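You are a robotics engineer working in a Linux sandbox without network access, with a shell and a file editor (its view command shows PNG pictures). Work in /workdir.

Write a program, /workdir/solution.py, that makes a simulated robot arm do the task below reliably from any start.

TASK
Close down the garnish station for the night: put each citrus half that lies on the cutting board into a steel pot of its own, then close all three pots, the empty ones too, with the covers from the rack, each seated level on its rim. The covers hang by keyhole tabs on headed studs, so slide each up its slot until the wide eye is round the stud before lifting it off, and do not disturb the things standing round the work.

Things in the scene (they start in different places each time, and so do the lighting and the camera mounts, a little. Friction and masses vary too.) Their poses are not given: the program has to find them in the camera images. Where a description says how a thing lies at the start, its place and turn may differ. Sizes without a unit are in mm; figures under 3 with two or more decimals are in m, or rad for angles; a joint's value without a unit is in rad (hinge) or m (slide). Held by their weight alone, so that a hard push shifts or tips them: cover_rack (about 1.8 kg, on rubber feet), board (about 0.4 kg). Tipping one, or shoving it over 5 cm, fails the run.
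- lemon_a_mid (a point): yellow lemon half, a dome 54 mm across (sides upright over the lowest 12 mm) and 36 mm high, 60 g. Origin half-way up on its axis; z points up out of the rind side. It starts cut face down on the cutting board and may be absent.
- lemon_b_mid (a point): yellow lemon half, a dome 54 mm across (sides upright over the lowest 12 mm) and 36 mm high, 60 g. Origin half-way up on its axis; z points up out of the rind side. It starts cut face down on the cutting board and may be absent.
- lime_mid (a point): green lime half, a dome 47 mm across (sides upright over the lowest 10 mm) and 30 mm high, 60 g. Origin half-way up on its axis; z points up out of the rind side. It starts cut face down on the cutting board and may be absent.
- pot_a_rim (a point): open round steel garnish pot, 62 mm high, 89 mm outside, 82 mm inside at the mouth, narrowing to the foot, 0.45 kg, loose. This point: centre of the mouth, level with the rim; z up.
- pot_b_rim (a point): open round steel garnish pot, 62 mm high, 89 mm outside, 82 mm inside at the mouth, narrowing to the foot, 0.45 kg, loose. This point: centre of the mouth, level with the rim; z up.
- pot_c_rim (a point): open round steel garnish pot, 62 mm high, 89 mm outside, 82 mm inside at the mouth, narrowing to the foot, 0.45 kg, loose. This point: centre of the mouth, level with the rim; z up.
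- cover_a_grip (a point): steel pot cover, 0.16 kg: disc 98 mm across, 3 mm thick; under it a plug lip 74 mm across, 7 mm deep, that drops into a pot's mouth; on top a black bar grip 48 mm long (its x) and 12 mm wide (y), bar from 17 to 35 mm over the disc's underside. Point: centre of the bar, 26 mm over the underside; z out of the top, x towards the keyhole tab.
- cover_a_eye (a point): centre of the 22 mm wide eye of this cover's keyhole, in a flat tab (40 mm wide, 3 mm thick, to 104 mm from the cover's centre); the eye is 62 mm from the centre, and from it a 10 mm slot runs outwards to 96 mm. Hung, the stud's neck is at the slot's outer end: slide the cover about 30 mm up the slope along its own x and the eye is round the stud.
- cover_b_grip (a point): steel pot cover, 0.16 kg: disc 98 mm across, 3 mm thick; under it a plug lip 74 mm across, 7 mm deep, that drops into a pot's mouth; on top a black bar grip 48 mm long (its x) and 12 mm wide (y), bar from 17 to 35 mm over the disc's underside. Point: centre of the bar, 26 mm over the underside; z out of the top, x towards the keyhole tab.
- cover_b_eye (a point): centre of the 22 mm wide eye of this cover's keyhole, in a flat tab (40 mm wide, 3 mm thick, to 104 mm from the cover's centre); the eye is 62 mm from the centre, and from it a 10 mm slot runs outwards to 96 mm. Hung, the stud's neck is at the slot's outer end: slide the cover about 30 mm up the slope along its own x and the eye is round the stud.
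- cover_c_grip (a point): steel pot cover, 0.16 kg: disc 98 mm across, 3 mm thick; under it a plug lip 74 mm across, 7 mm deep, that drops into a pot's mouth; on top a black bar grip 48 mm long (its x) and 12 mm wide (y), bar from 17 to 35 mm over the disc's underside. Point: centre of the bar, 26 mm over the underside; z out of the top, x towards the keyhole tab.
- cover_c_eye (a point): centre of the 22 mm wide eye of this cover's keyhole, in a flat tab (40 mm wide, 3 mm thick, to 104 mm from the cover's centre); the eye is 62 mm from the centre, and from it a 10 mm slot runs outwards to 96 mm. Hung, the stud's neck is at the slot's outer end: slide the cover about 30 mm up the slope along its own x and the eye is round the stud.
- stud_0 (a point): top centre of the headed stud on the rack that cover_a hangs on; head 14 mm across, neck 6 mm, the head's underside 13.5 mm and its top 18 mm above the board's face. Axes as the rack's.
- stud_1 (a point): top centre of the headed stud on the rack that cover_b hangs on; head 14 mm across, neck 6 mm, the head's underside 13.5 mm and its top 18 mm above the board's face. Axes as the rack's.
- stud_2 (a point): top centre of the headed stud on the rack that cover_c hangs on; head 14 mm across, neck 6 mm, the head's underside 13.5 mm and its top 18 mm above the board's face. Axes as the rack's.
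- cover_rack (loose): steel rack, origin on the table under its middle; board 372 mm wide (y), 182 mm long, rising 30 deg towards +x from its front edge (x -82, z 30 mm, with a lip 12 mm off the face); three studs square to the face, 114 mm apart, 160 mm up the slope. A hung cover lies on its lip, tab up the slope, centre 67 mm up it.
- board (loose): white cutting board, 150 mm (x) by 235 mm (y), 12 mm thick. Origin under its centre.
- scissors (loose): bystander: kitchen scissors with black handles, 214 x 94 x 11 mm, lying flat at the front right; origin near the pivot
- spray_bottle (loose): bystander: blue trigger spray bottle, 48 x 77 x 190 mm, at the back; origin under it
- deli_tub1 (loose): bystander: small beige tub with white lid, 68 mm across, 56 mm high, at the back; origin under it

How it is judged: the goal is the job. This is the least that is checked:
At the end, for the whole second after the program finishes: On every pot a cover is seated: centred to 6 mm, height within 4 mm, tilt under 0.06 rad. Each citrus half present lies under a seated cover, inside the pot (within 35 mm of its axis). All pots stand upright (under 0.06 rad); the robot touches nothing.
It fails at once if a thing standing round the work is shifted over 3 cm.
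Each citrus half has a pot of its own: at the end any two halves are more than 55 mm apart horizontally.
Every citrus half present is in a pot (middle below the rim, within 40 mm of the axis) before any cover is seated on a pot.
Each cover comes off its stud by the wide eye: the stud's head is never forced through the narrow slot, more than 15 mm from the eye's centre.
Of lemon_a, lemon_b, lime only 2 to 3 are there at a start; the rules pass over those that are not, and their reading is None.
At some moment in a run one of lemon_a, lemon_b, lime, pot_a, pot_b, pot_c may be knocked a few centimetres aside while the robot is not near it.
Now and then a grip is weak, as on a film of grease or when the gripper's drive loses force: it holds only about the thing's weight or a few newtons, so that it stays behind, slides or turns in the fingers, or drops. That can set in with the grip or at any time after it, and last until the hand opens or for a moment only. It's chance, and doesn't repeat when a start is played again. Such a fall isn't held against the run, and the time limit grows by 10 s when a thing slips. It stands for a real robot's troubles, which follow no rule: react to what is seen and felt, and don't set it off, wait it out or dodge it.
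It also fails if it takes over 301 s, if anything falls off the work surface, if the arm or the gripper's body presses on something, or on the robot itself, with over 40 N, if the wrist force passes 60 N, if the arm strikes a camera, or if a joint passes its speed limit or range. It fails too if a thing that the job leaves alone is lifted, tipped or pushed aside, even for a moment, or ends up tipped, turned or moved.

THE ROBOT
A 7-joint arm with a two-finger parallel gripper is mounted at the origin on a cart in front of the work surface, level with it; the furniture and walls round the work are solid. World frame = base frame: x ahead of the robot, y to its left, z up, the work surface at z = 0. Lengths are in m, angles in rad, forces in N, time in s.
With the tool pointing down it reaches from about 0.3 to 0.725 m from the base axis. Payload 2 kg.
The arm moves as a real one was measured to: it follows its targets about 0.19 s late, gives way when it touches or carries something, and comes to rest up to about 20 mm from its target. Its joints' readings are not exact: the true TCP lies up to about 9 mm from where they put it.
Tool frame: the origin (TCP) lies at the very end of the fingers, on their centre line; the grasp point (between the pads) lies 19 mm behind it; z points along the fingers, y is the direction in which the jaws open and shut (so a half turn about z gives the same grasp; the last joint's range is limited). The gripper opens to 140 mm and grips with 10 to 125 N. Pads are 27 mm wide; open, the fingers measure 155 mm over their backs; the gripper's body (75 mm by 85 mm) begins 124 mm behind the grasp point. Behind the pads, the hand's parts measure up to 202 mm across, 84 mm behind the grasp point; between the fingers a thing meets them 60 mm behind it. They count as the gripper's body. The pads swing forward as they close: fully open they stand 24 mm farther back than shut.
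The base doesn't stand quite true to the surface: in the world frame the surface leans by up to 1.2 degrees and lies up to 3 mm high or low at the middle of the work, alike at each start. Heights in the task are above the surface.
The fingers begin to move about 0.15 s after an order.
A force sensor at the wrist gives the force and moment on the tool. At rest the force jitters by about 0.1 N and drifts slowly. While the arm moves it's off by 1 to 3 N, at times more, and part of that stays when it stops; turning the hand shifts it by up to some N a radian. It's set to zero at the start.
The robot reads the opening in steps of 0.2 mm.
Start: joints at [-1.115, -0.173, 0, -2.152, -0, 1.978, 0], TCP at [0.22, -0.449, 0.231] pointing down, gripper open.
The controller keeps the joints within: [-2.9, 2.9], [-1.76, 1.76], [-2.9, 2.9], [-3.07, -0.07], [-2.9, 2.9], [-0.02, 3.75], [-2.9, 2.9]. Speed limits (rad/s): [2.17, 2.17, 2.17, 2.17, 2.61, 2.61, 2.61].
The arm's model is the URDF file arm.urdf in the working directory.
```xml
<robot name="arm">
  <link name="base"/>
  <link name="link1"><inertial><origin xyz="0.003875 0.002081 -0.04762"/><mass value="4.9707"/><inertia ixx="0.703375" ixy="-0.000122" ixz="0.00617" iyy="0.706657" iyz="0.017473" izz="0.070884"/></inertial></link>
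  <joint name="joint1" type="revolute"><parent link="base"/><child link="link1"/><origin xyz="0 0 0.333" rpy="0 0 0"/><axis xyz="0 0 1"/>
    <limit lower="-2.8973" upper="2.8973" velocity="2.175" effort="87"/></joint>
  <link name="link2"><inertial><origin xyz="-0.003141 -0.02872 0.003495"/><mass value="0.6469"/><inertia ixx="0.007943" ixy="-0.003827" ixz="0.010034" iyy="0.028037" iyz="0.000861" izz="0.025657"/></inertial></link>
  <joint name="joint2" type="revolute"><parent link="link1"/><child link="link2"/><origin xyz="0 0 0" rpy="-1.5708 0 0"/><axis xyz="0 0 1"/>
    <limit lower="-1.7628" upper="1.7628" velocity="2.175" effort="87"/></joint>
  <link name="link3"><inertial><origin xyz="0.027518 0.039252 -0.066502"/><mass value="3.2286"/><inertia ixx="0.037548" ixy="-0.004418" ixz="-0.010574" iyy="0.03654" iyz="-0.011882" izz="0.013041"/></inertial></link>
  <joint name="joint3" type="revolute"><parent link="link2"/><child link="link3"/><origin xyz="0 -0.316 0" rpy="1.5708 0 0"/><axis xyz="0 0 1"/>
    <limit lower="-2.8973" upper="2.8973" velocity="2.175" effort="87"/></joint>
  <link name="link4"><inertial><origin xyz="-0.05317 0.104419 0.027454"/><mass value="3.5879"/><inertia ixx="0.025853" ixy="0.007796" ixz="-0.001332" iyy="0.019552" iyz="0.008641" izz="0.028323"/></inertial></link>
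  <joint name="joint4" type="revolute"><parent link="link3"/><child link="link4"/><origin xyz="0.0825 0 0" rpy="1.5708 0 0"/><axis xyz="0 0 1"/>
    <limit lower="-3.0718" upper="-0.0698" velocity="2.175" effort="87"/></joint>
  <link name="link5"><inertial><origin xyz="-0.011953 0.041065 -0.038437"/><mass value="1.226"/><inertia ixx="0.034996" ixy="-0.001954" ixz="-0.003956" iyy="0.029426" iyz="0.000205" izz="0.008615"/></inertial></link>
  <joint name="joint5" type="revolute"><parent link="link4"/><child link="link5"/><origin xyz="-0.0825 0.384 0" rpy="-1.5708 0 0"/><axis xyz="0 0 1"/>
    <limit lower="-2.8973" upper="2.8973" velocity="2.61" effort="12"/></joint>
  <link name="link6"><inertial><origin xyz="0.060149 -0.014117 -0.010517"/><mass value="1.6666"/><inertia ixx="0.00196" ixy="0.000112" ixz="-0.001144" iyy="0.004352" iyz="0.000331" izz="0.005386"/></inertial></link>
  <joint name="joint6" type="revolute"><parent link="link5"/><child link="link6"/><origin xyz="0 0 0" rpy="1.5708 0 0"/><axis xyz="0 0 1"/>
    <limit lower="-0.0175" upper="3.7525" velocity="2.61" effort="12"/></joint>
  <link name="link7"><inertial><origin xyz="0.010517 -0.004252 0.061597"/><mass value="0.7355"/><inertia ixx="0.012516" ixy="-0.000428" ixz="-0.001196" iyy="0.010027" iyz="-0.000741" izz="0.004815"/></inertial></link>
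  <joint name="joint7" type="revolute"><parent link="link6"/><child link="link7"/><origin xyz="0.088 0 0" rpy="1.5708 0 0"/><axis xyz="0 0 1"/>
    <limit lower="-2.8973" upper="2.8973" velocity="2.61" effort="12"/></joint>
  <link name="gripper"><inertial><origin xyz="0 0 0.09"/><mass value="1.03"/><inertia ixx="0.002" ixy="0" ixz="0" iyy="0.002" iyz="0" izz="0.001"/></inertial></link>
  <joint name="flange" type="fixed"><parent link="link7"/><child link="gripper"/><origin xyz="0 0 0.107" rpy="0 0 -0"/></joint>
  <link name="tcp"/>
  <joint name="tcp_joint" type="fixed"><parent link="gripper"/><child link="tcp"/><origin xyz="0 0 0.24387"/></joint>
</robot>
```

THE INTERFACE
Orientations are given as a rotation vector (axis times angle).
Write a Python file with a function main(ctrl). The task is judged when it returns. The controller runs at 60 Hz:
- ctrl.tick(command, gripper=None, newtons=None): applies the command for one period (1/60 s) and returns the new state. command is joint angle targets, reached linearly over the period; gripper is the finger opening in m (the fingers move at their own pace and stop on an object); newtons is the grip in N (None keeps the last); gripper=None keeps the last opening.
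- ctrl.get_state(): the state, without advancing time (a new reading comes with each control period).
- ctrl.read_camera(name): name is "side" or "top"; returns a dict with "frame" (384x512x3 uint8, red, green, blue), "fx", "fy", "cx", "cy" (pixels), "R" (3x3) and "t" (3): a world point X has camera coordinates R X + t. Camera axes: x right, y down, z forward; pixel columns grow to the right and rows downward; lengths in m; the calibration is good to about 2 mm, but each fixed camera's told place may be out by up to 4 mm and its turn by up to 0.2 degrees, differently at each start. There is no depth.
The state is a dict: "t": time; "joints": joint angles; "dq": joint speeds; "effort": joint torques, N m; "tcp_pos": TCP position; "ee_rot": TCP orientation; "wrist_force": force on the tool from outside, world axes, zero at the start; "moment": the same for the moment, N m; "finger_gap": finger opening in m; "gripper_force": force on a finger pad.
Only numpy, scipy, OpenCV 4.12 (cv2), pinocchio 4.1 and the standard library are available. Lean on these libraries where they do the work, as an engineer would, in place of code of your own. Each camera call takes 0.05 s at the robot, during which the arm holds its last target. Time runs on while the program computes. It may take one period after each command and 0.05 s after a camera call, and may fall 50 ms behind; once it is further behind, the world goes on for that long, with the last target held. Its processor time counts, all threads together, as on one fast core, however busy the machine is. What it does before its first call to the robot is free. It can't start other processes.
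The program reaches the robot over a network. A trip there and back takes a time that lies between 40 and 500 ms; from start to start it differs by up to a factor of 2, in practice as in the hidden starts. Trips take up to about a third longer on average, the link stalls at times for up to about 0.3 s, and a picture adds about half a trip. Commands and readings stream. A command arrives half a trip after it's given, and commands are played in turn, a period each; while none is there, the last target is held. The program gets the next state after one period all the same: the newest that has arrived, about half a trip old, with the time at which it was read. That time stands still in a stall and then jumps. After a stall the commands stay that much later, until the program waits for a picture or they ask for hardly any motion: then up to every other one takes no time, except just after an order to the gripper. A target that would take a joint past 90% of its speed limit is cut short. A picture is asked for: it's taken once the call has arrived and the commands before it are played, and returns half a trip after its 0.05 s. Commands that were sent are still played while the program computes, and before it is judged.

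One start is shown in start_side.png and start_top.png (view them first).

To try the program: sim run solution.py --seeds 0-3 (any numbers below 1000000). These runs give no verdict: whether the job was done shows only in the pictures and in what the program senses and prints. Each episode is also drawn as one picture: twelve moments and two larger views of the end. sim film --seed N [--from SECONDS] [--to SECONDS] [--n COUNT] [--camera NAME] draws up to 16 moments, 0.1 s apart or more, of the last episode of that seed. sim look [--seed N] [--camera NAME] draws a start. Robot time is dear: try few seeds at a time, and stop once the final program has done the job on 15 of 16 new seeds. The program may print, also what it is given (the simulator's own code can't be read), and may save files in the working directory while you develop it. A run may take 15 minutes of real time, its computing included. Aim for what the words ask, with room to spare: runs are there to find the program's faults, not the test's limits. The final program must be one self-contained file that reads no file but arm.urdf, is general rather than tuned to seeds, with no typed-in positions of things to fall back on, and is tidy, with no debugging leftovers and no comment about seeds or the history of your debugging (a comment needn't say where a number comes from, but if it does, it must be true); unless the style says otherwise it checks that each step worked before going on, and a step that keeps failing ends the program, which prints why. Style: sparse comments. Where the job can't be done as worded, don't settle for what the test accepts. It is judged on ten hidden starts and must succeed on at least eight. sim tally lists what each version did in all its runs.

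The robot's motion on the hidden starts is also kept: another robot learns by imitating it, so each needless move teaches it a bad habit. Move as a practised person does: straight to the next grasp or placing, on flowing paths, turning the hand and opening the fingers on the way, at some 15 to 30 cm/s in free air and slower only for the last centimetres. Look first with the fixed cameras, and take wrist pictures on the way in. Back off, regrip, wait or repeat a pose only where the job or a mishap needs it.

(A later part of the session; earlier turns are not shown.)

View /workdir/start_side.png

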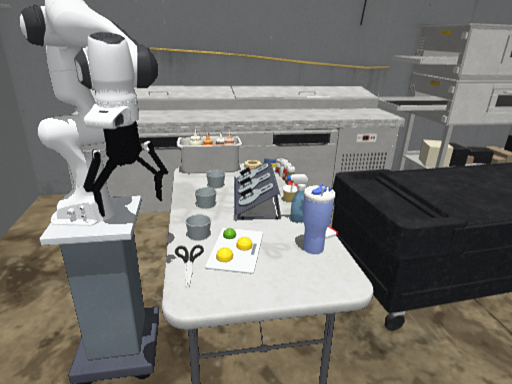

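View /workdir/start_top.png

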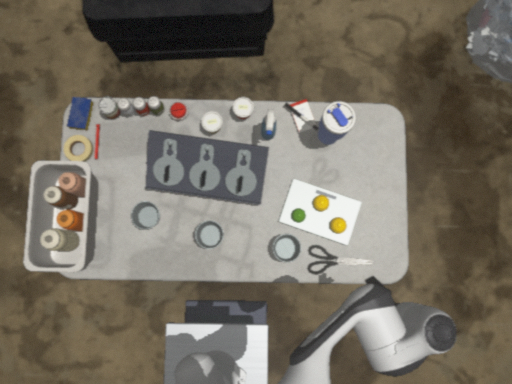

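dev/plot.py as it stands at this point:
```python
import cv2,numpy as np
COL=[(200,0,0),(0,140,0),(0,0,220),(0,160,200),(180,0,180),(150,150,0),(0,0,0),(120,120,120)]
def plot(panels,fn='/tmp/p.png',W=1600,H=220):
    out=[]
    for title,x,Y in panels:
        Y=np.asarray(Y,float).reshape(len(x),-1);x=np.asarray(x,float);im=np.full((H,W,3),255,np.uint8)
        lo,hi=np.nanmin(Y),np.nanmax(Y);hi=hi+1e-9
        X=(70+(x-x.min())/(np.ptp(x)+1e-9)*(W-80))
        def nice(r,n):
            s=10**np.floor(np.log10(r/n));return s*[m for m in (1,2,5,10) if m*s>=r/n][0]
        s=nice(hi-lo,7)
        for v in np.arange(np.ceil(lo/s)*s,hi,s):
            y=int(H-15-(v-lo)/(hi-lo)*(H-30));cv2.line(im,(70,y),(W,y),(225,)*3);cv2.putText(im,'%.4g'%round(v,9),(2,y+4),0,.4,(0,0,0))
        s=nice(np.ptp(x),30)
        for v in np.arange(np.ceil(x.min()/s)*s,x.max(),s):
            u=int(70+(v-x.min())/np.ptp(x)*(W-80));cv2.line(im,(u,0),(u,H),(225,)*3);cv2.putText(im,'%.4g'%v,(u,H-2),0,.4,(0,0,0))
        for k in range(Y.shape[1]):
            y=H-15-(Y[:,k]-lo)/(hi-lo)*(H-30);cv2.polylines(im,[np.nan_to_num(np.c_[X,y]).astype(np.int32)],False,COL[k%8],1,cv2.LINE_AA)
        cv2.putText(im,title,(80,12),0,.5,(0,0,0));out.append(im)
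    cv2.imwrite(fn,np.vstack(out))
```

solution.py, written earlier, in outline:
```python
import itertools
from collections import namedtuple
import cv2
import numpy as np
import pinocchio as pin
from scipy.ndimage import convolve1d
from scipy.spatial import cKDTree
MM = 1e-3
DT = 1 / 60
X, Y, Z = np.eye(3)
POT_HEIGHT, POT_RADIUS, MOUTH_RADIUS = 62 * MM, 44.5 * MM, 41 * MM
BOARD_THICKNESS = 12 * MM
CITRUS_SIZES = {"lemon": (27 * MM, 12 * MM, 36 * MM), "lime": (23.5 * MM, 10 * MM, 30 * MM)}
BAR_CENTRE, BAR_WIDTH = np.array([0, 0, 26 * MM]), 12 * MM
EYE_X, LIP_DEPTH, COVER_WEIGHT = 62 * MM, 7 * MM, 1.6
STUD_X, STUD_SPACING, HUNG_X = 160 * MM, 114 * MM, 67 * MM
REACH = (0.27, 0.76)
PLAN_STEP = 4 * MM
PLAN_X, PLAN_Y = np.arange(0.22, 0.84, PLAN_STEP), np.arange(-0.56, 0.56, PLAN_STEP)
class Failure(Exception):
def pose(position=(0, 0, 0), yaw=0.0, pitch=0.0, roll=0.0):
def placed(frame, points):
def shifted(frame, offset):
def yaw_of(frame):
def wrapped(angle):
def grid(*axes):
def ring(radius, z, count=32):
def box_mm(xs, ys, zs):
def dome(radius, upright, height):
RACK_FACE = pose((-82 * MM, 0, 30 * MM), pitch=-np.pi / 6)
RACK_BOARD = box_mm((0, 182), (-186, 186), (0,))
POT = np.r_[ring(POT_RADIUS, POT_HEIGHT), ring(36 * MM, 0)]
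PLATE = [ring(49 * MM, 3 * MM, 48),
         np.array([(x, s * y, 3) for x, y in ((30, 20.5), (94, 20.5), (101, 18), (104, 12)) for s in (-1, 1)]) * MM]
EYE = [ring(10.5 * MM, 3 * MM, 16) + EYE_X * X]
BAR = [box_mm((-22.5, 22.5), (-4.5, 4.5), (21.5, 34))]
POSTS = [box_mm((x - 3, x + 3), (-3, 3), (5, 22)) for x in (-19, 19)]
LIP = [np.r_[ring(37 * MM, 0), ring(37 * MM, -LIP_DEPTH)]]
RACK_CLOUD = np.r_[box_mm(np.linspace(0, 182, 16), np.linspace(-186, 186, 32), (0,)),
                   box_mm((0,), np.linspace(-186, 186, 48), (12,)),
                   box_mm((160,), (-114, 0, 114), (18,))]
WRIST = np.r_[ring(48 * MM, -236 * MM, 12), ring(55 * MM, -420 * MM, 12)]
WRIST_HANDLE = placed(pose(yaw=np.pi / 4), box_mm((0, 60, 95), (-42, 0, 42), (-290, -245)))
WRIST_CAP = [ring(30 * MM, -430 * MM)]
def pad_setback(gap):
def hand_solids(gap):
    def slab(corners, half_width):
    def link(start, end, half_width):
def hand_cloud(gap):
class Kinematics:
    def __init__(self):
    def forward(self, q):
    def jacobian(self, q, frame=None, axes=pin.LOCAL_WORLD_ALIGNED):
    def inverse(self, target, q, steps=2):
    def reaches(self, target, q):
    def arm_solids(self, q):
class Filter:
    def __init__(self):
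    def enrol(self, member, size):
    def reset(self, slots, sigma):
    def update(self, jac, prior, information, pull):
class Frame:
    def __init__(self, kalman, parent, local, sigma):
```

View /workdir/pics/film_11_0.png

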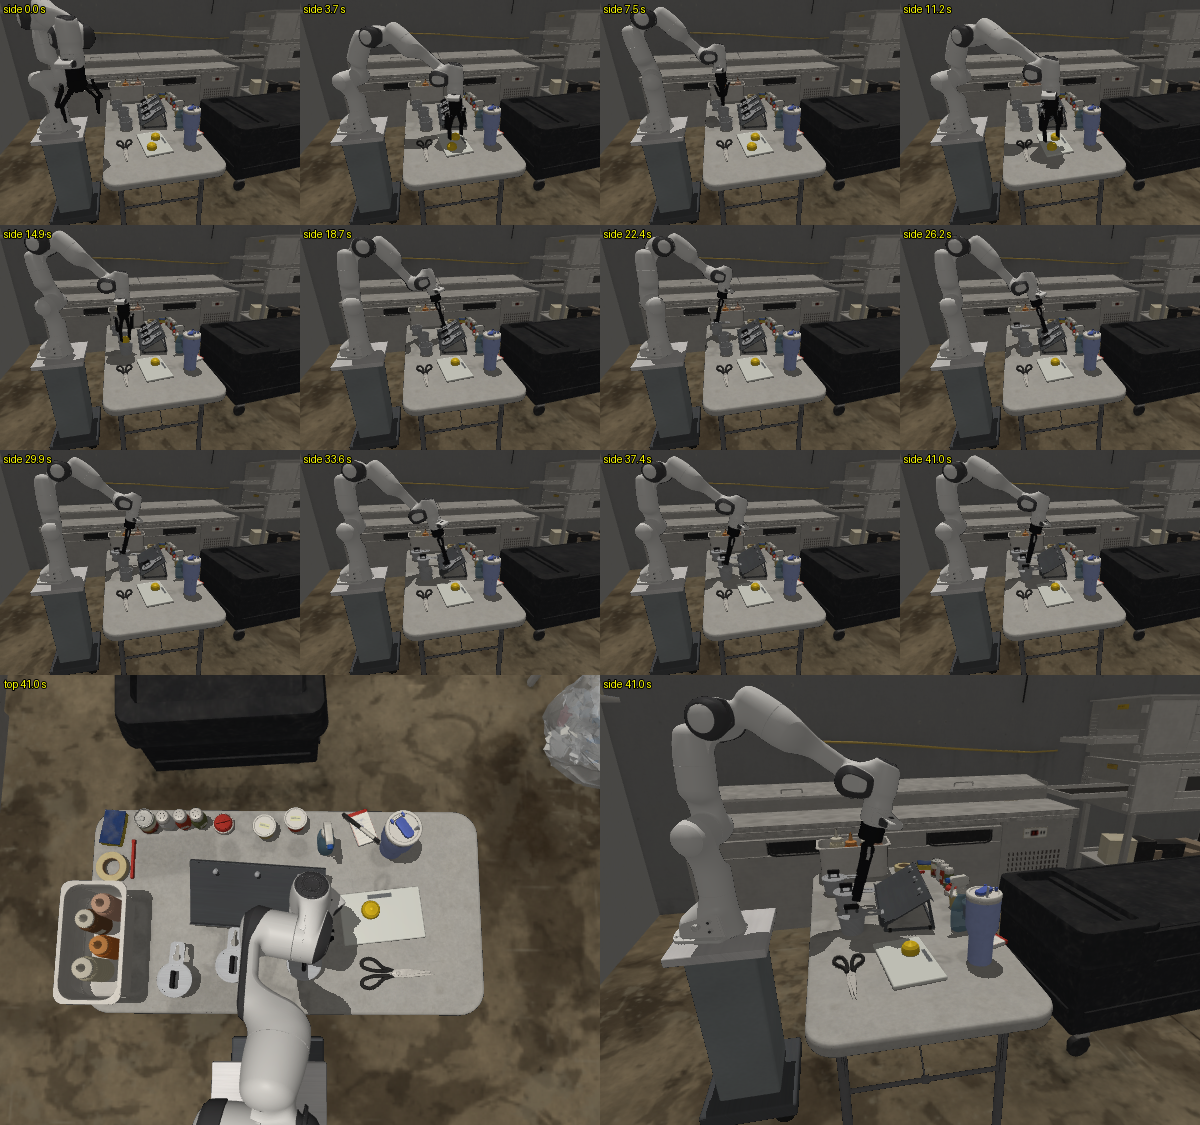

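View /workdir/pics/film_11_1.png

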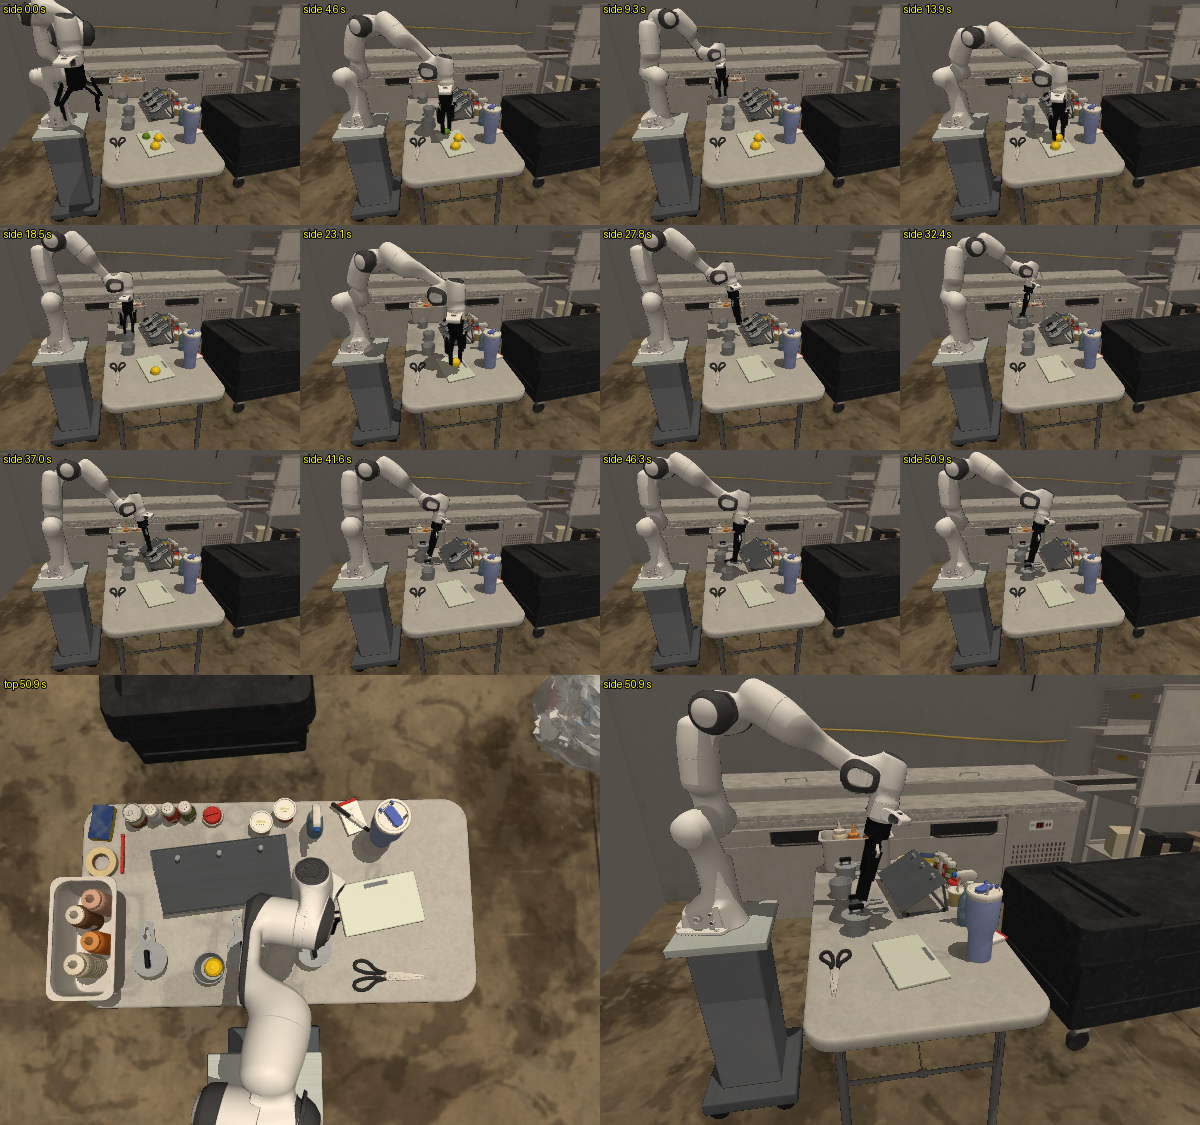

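```bash
cd /workdir; cat > dev/sig.py <<'E'
import sys,pickle,glob,numpy as np
sys.path.insert(0,'dev');from plot import plot
L=pickle.load(open(sorted(glob.glob('dev/data/run_*'+sys.argv[1]+'.pkl'))[-1],'rb'))
a,b=map(float,sys.argv[2:4]) if len(sys.argv)>2 else (0,999)
T=[l for l in L if l[0]=='tick' and a<=l[1]['t']<=b];S=[l[1] for l in T];g=lambda k:np.array([s[k] for s in S],float);t=g('t')
plot([('tcp',t,g('tcp_pos')),('z',t,g('tcp_pos')[:,2]),('speed',t,np.linalg.norm(np.gradient(g('tcp_pos'),axis=0),axis=1).clip(0,.008)*60),('gap',t,g('finger_gap')*1e3),('grip',t,g('gripper_force')),('F',t,g('wrist_force').clip(-10,10)),('M',t,g('moment').clip(-2,2)),('cmd-q',t,(np.array([l[2] for l in T])-g('joints')))],H=190)
E
python3 dev/sig.py 2321 0 24
cat > dev/crops.py <<'E'
import sys,pickle,glob,numpy as np,cv2
def pr(c,X):
    x=c['R']@X+c['t'];return np.array([c['fx']*x[0]/x[2]+c['cx'],c['fy']*x[1]/x[2]+c['cy']])
for name in ('side','top'):
  T=[]
  for key in sys.argv[1:]:
    L=pickle.load(open(sorted(glob.glob('dev/data/run_*'+key+'.pkl'))[-1],'rb'))
    for i,l in enumerate(L):
        if l[0]=='cam' and l[2]==name:
            s=L[i+1][1];c=l[1];u=pr(c,s['tcp_pos']);k=4 if name=='side' else 2
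            im=cv2.warpAffine(c['frame'][...,::-1].copy(),np.array([[k,0,140-k*u[0]],[0,k,140-k*u[1]]]),(280,280),flags=cv2.INTER_CUBIC)
            cv2.putText(im,'%.1f'%s['t'],(2,14),0,.5,(0,0,255));T.append(im)
  T+=[T[0]*0]*(-len(T)%7)
  cv2.imwrite('/tmp/%s.png'%name[0],np.vstack([np.hstack(T[i:i+7]) for i in range(0,len(T),7)]))
E
python3 dev/crops.py 2321 6062
```

View /tmp/p.png

View /tmp/s.png

View /tmp/t.png

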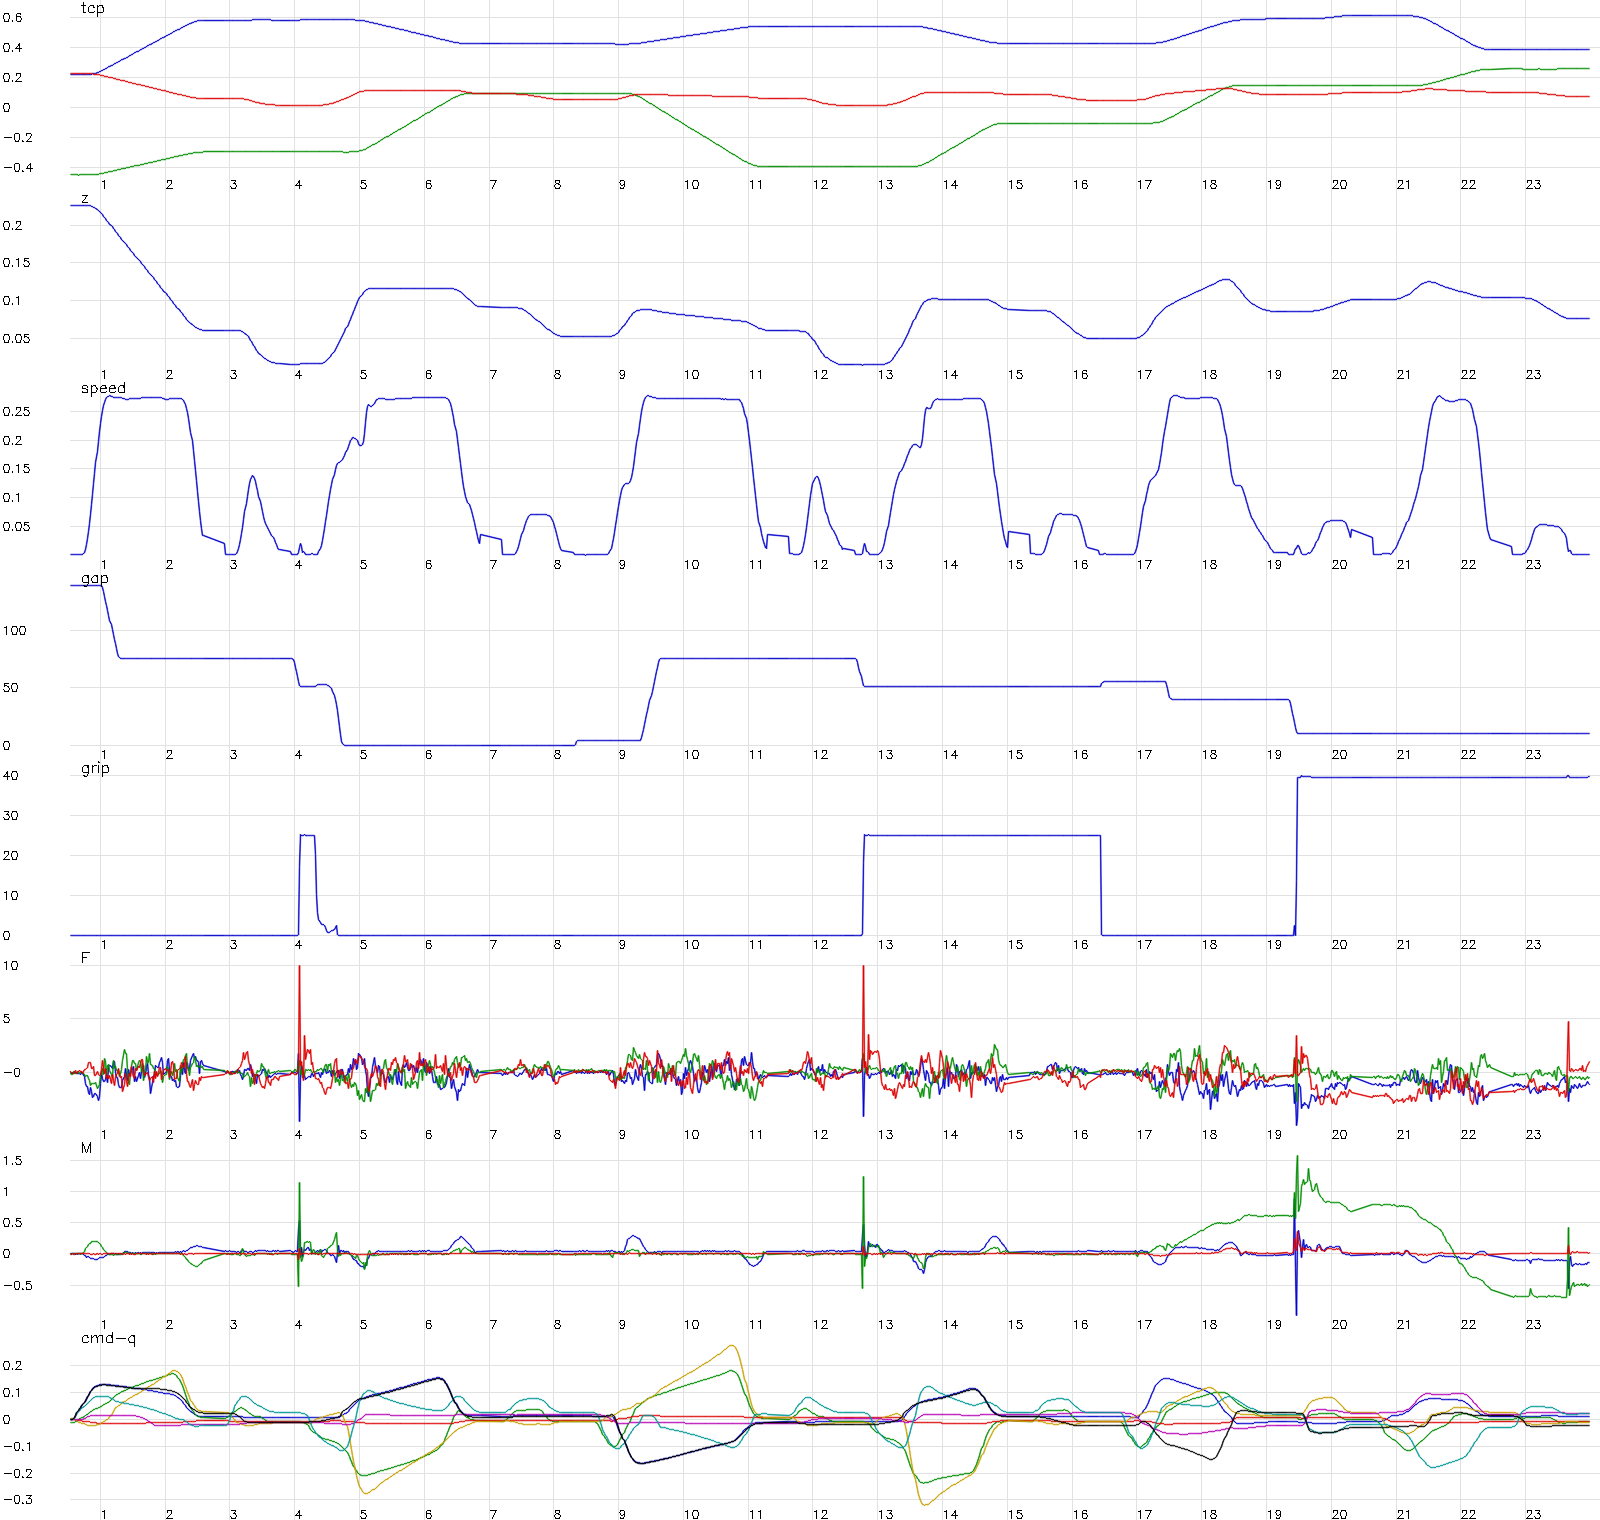

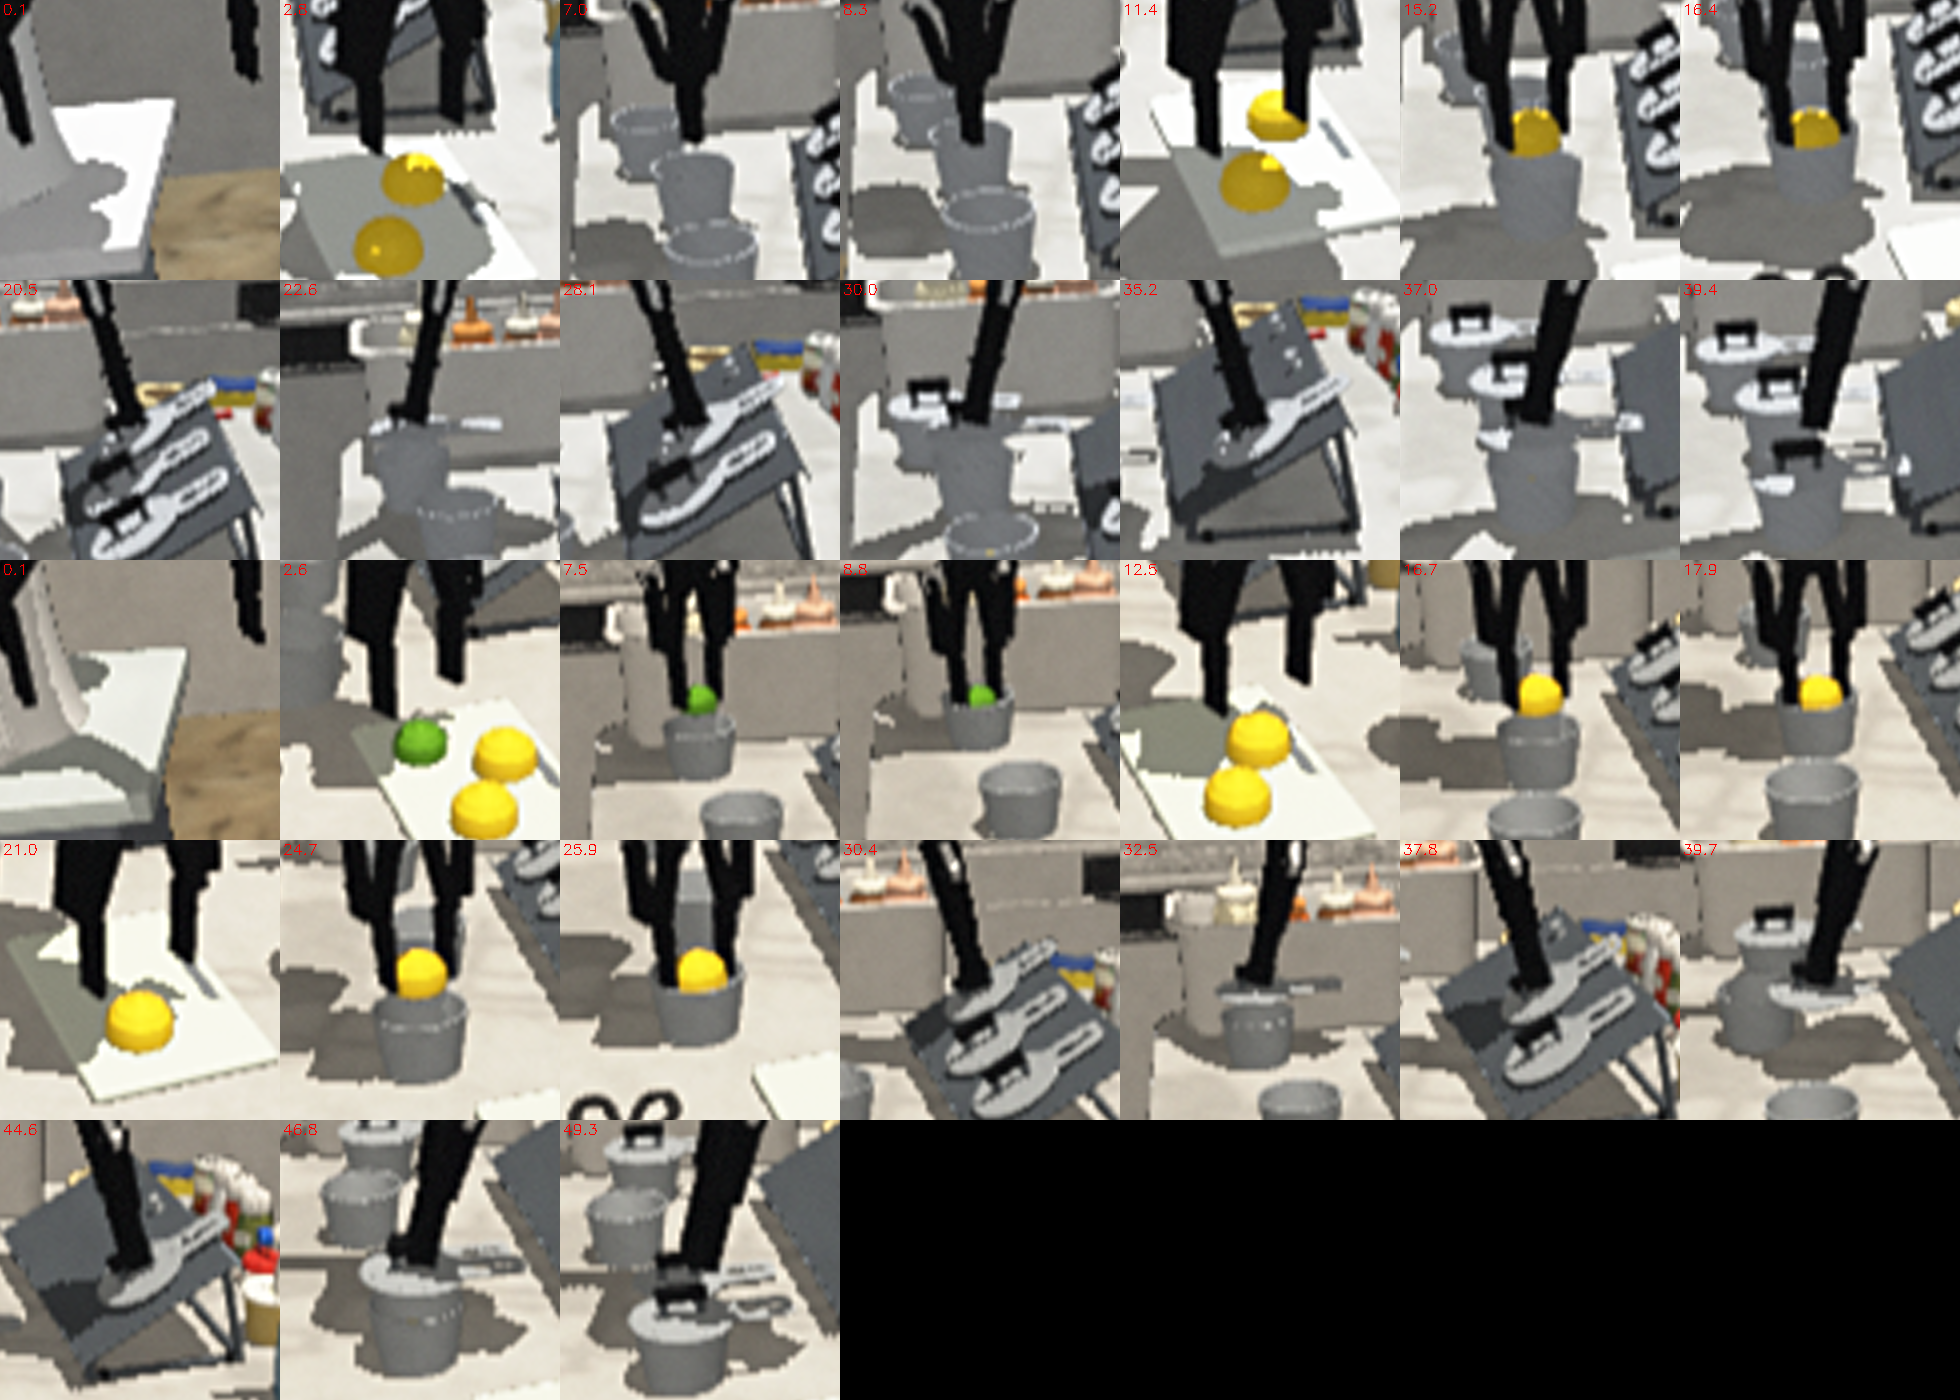

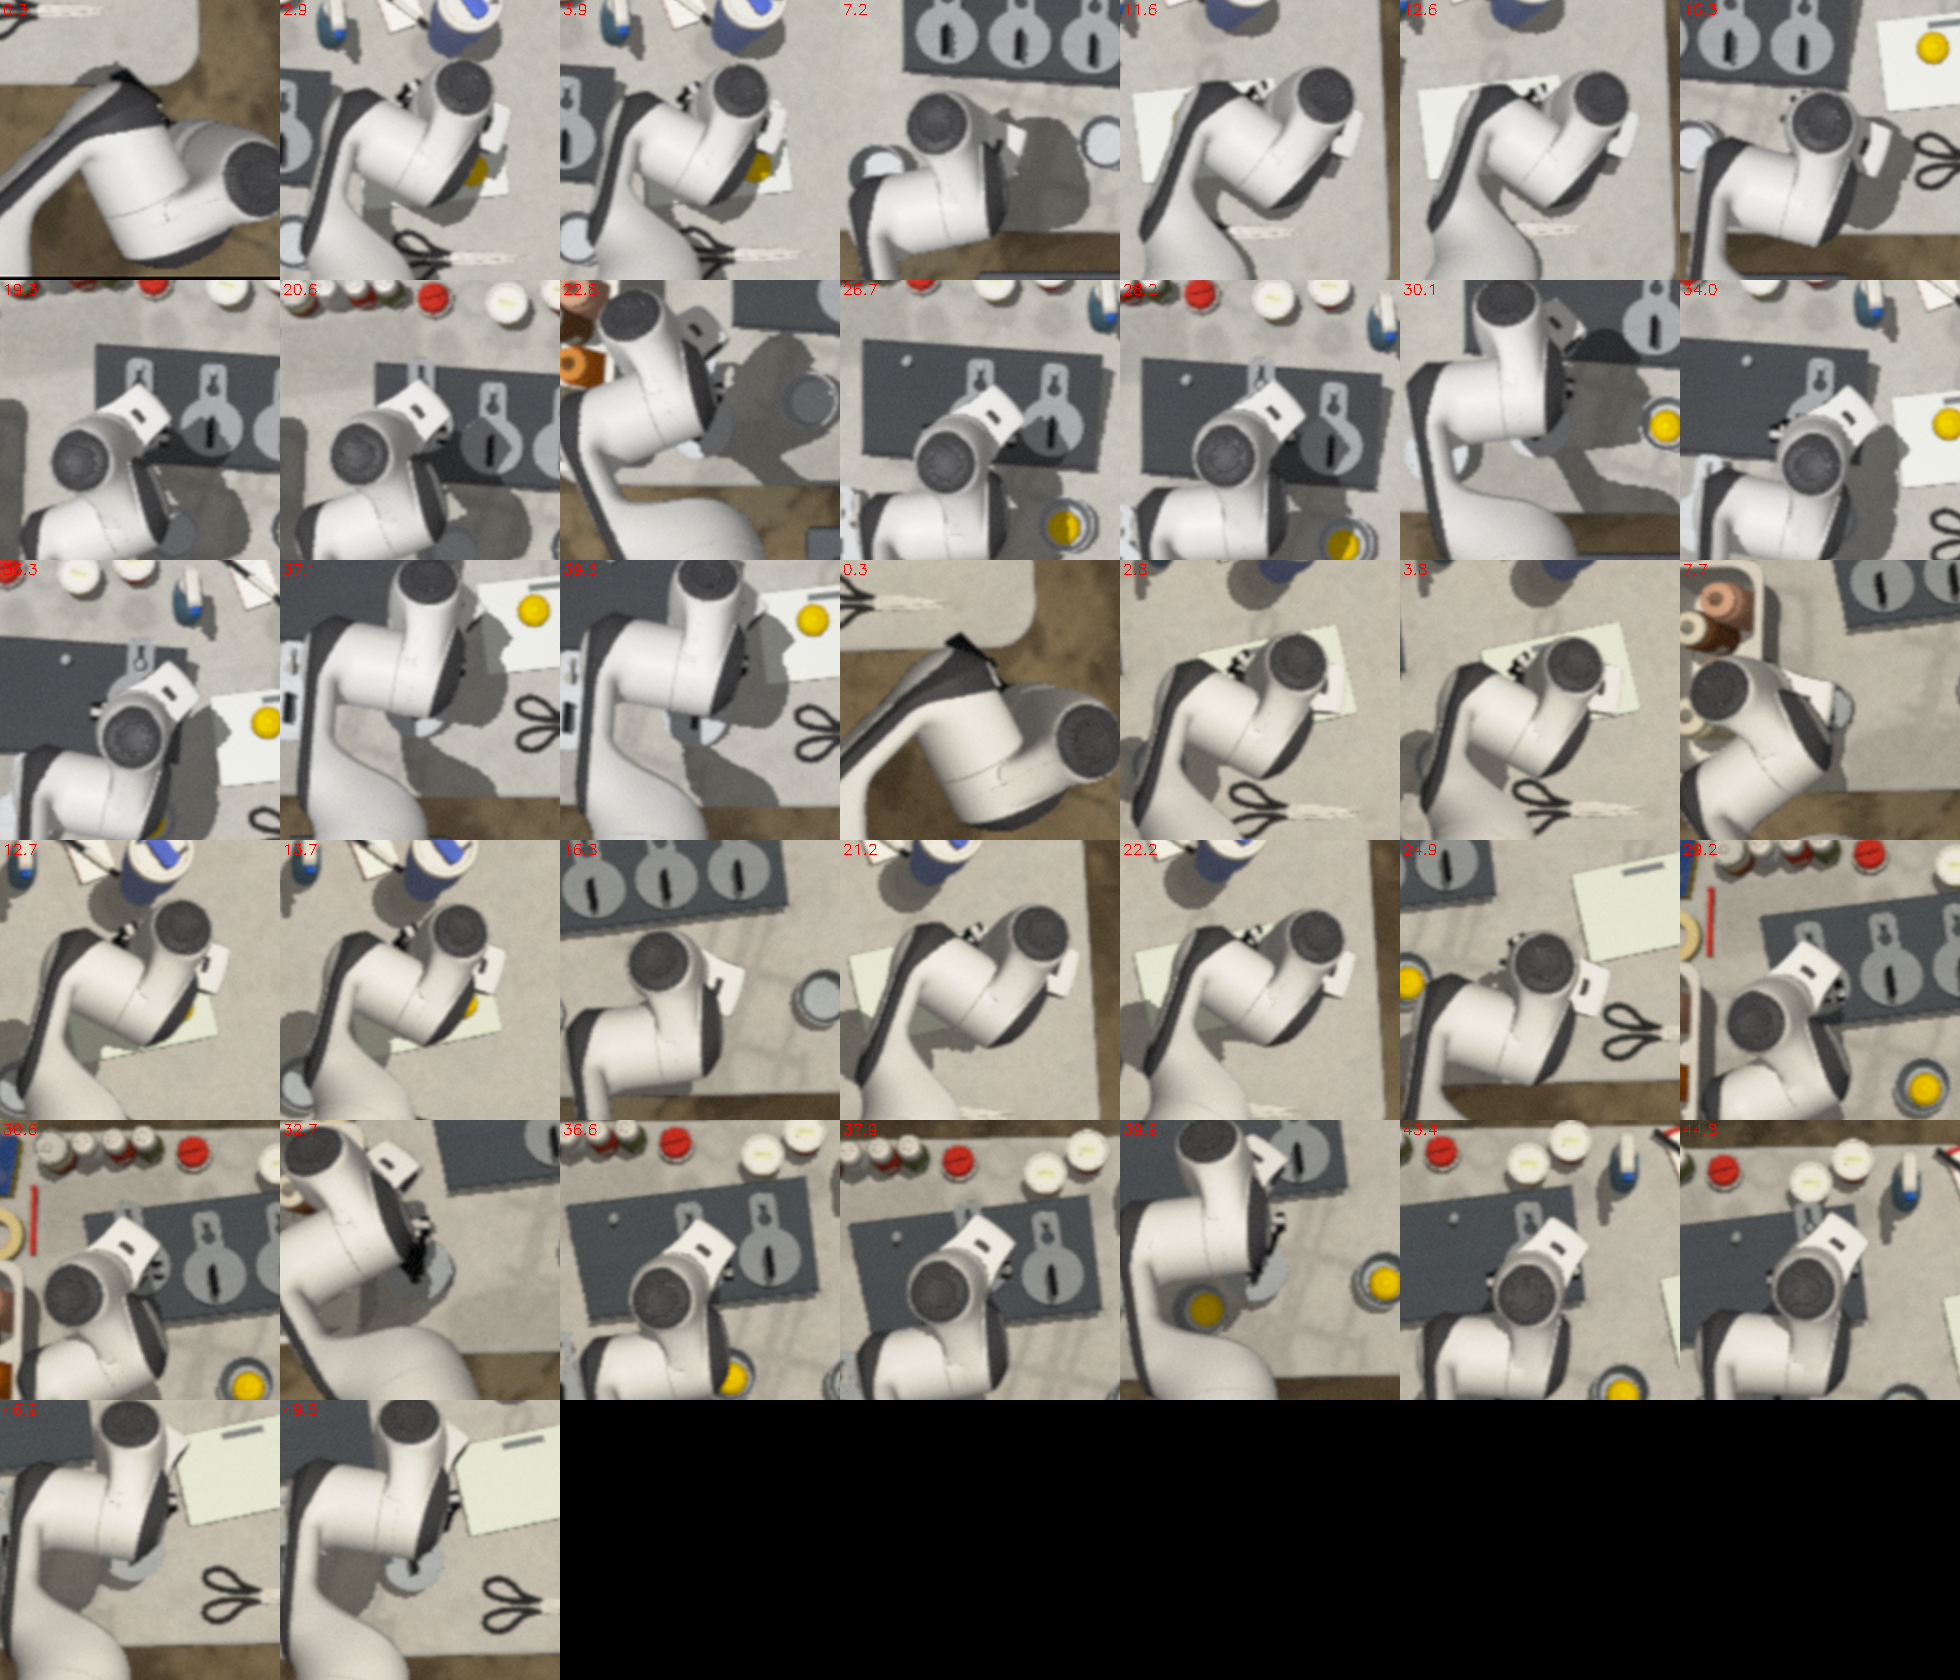

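```bash
cd /workdir; cat > dev/cap_fit.py <<'E'
import sys,pickle,glob
sys.path.insert(0,'.')
import solution as S
from solution import *
np.set_printoptions(precision=2,suppress=True,linewidth=190)
class Cap(Frame):
    def outline(s,v,at): return v.trace(at,[ring(RAD,0)],DARK if v.name=='top' else BLACK)
RAD=float(sys.argv[1])*MM
ho=Hand.outline
Hand.outline=lambda s,v,at: ho(s,v,at) if v.name=='side' else pick(ho(s,v,at),slice(0,0))
def looks(L):
    for i,l in enumerate(L):
        if l[0]=='cam': yield l[2],l[1],L[i+1][1]
for f in sorted(glob.glob('dev/data/run_*.pkl'))+glob.glob('dev/data/exp1*'):
    L=pickle.load(open(f,'rb'))
    lk=list(looks(L)) if isinstance(L,list) else [(n,p[k],p[1]) for p in L['pics'] for n,k in (('side',3),('top',2))]
    sc=Scene(Kinematics());sc.see({n:s for n,s,_ in lk[:2]},lk[1][2]['joints'],lk[1][2]['finger_gap']);sc.survey()
    cap=Cap(sc.kalman,sc.hand,pose((0,0,-.43)),[0,0,.008,0,0,0]);sc.pots,sc.citrus,sc.covers=[],[],[];R=[];SH=[]
    for n,s,st in lk[1:]:
        sc.see({n:s},st['joints'],st['finger_gap'])
        if n=='top':
            v=sc.views[n];v.blockers=[];m=sc.observe(cap,.2)
            at=cap.pose;o=cap.outline(v,at);px,nn=v.image_of(placed(at,o.points),o.tangents@at.rotation.T);ss=np.arange(-3,3,.1)[:,None]
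            d=ss[v.response(px+ss[...,None]*nn,nn,o.kinds).argmax(0),0];R.append(np.linalg.lstsq(np.c_[nn,np.ones(len(d))],d,rcond=None)[0]);SH.append(m['top'].share if m else 0)
    R=np.array(R);print(cap.local.translation*1e3,'res',R.mean(0),R.std(0),'share',np.mean(SH).round(2),'off',sc.hand.offsets*1e3,'surf',(sc.surface.position[2]*1e3).round(1),pin.log3(sc.surface.pose.rotation)*1e3)
E
python3 dev/cap_fit.py 30;python3 dev/cap_fit.py 32
```

```text
[   0.      0.   -428.04] res [ 1.28 -0.11  1.15] [0.26 0.81 0.32] share 0.43 off [ -2.1   -4.55   6.76 -13.98   6.55  -2.54   6.05] surf -3.1 [ 7.49 -0.39 -0.02]
[   0.      0.   -428.54] res [1.09 0.01 1.1 ] [0.32 0.99 0.28] share 0.47 off [  0.49  -7.51   5.76 -14.35   3.84  -3.5   11.9 ] surf -2.7 [ 7.48  1.66 -0.  ]
[   0.     0.  -433.1] res [0.91 0.5  1.04] [0.43 0.84 0.27] share 0.48 off [  0.08  -7.61   4.19 -18.53   5.97   0.36   2.71] surf -3.5 [ 6.77 -0.77 -0.02]
[   0.      0.   -428.35] res [ 0.23 -0.45  0.4 ] [0.21 0.62 0.36] share 0.74 off [ -2.09  -6.31   3.11 -13.95  12.15  -4.1    1.58] surf -2.9 [ 7.73  0.38 -0.02]
[   0.      0.   -428.22] res [ 0.07 -0.17  0.32] [0.19 0.59 0.31] share 0.8 off [  1.54  -6.51   0.95 -13.48  11.27  -2.8    5.94] surf -2.8 [6.97 2.66 0.  ]
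[   0.      0.   -429.45] res [ 0.17 -0.08  0.35] [0.27 0.44 0.17] share 0.77 off [  0.97  -7.12  -0.   -17.42  11.05  -1.09  -1.91] surf -3.7 [ 7.52  0.15 -0.02]
```

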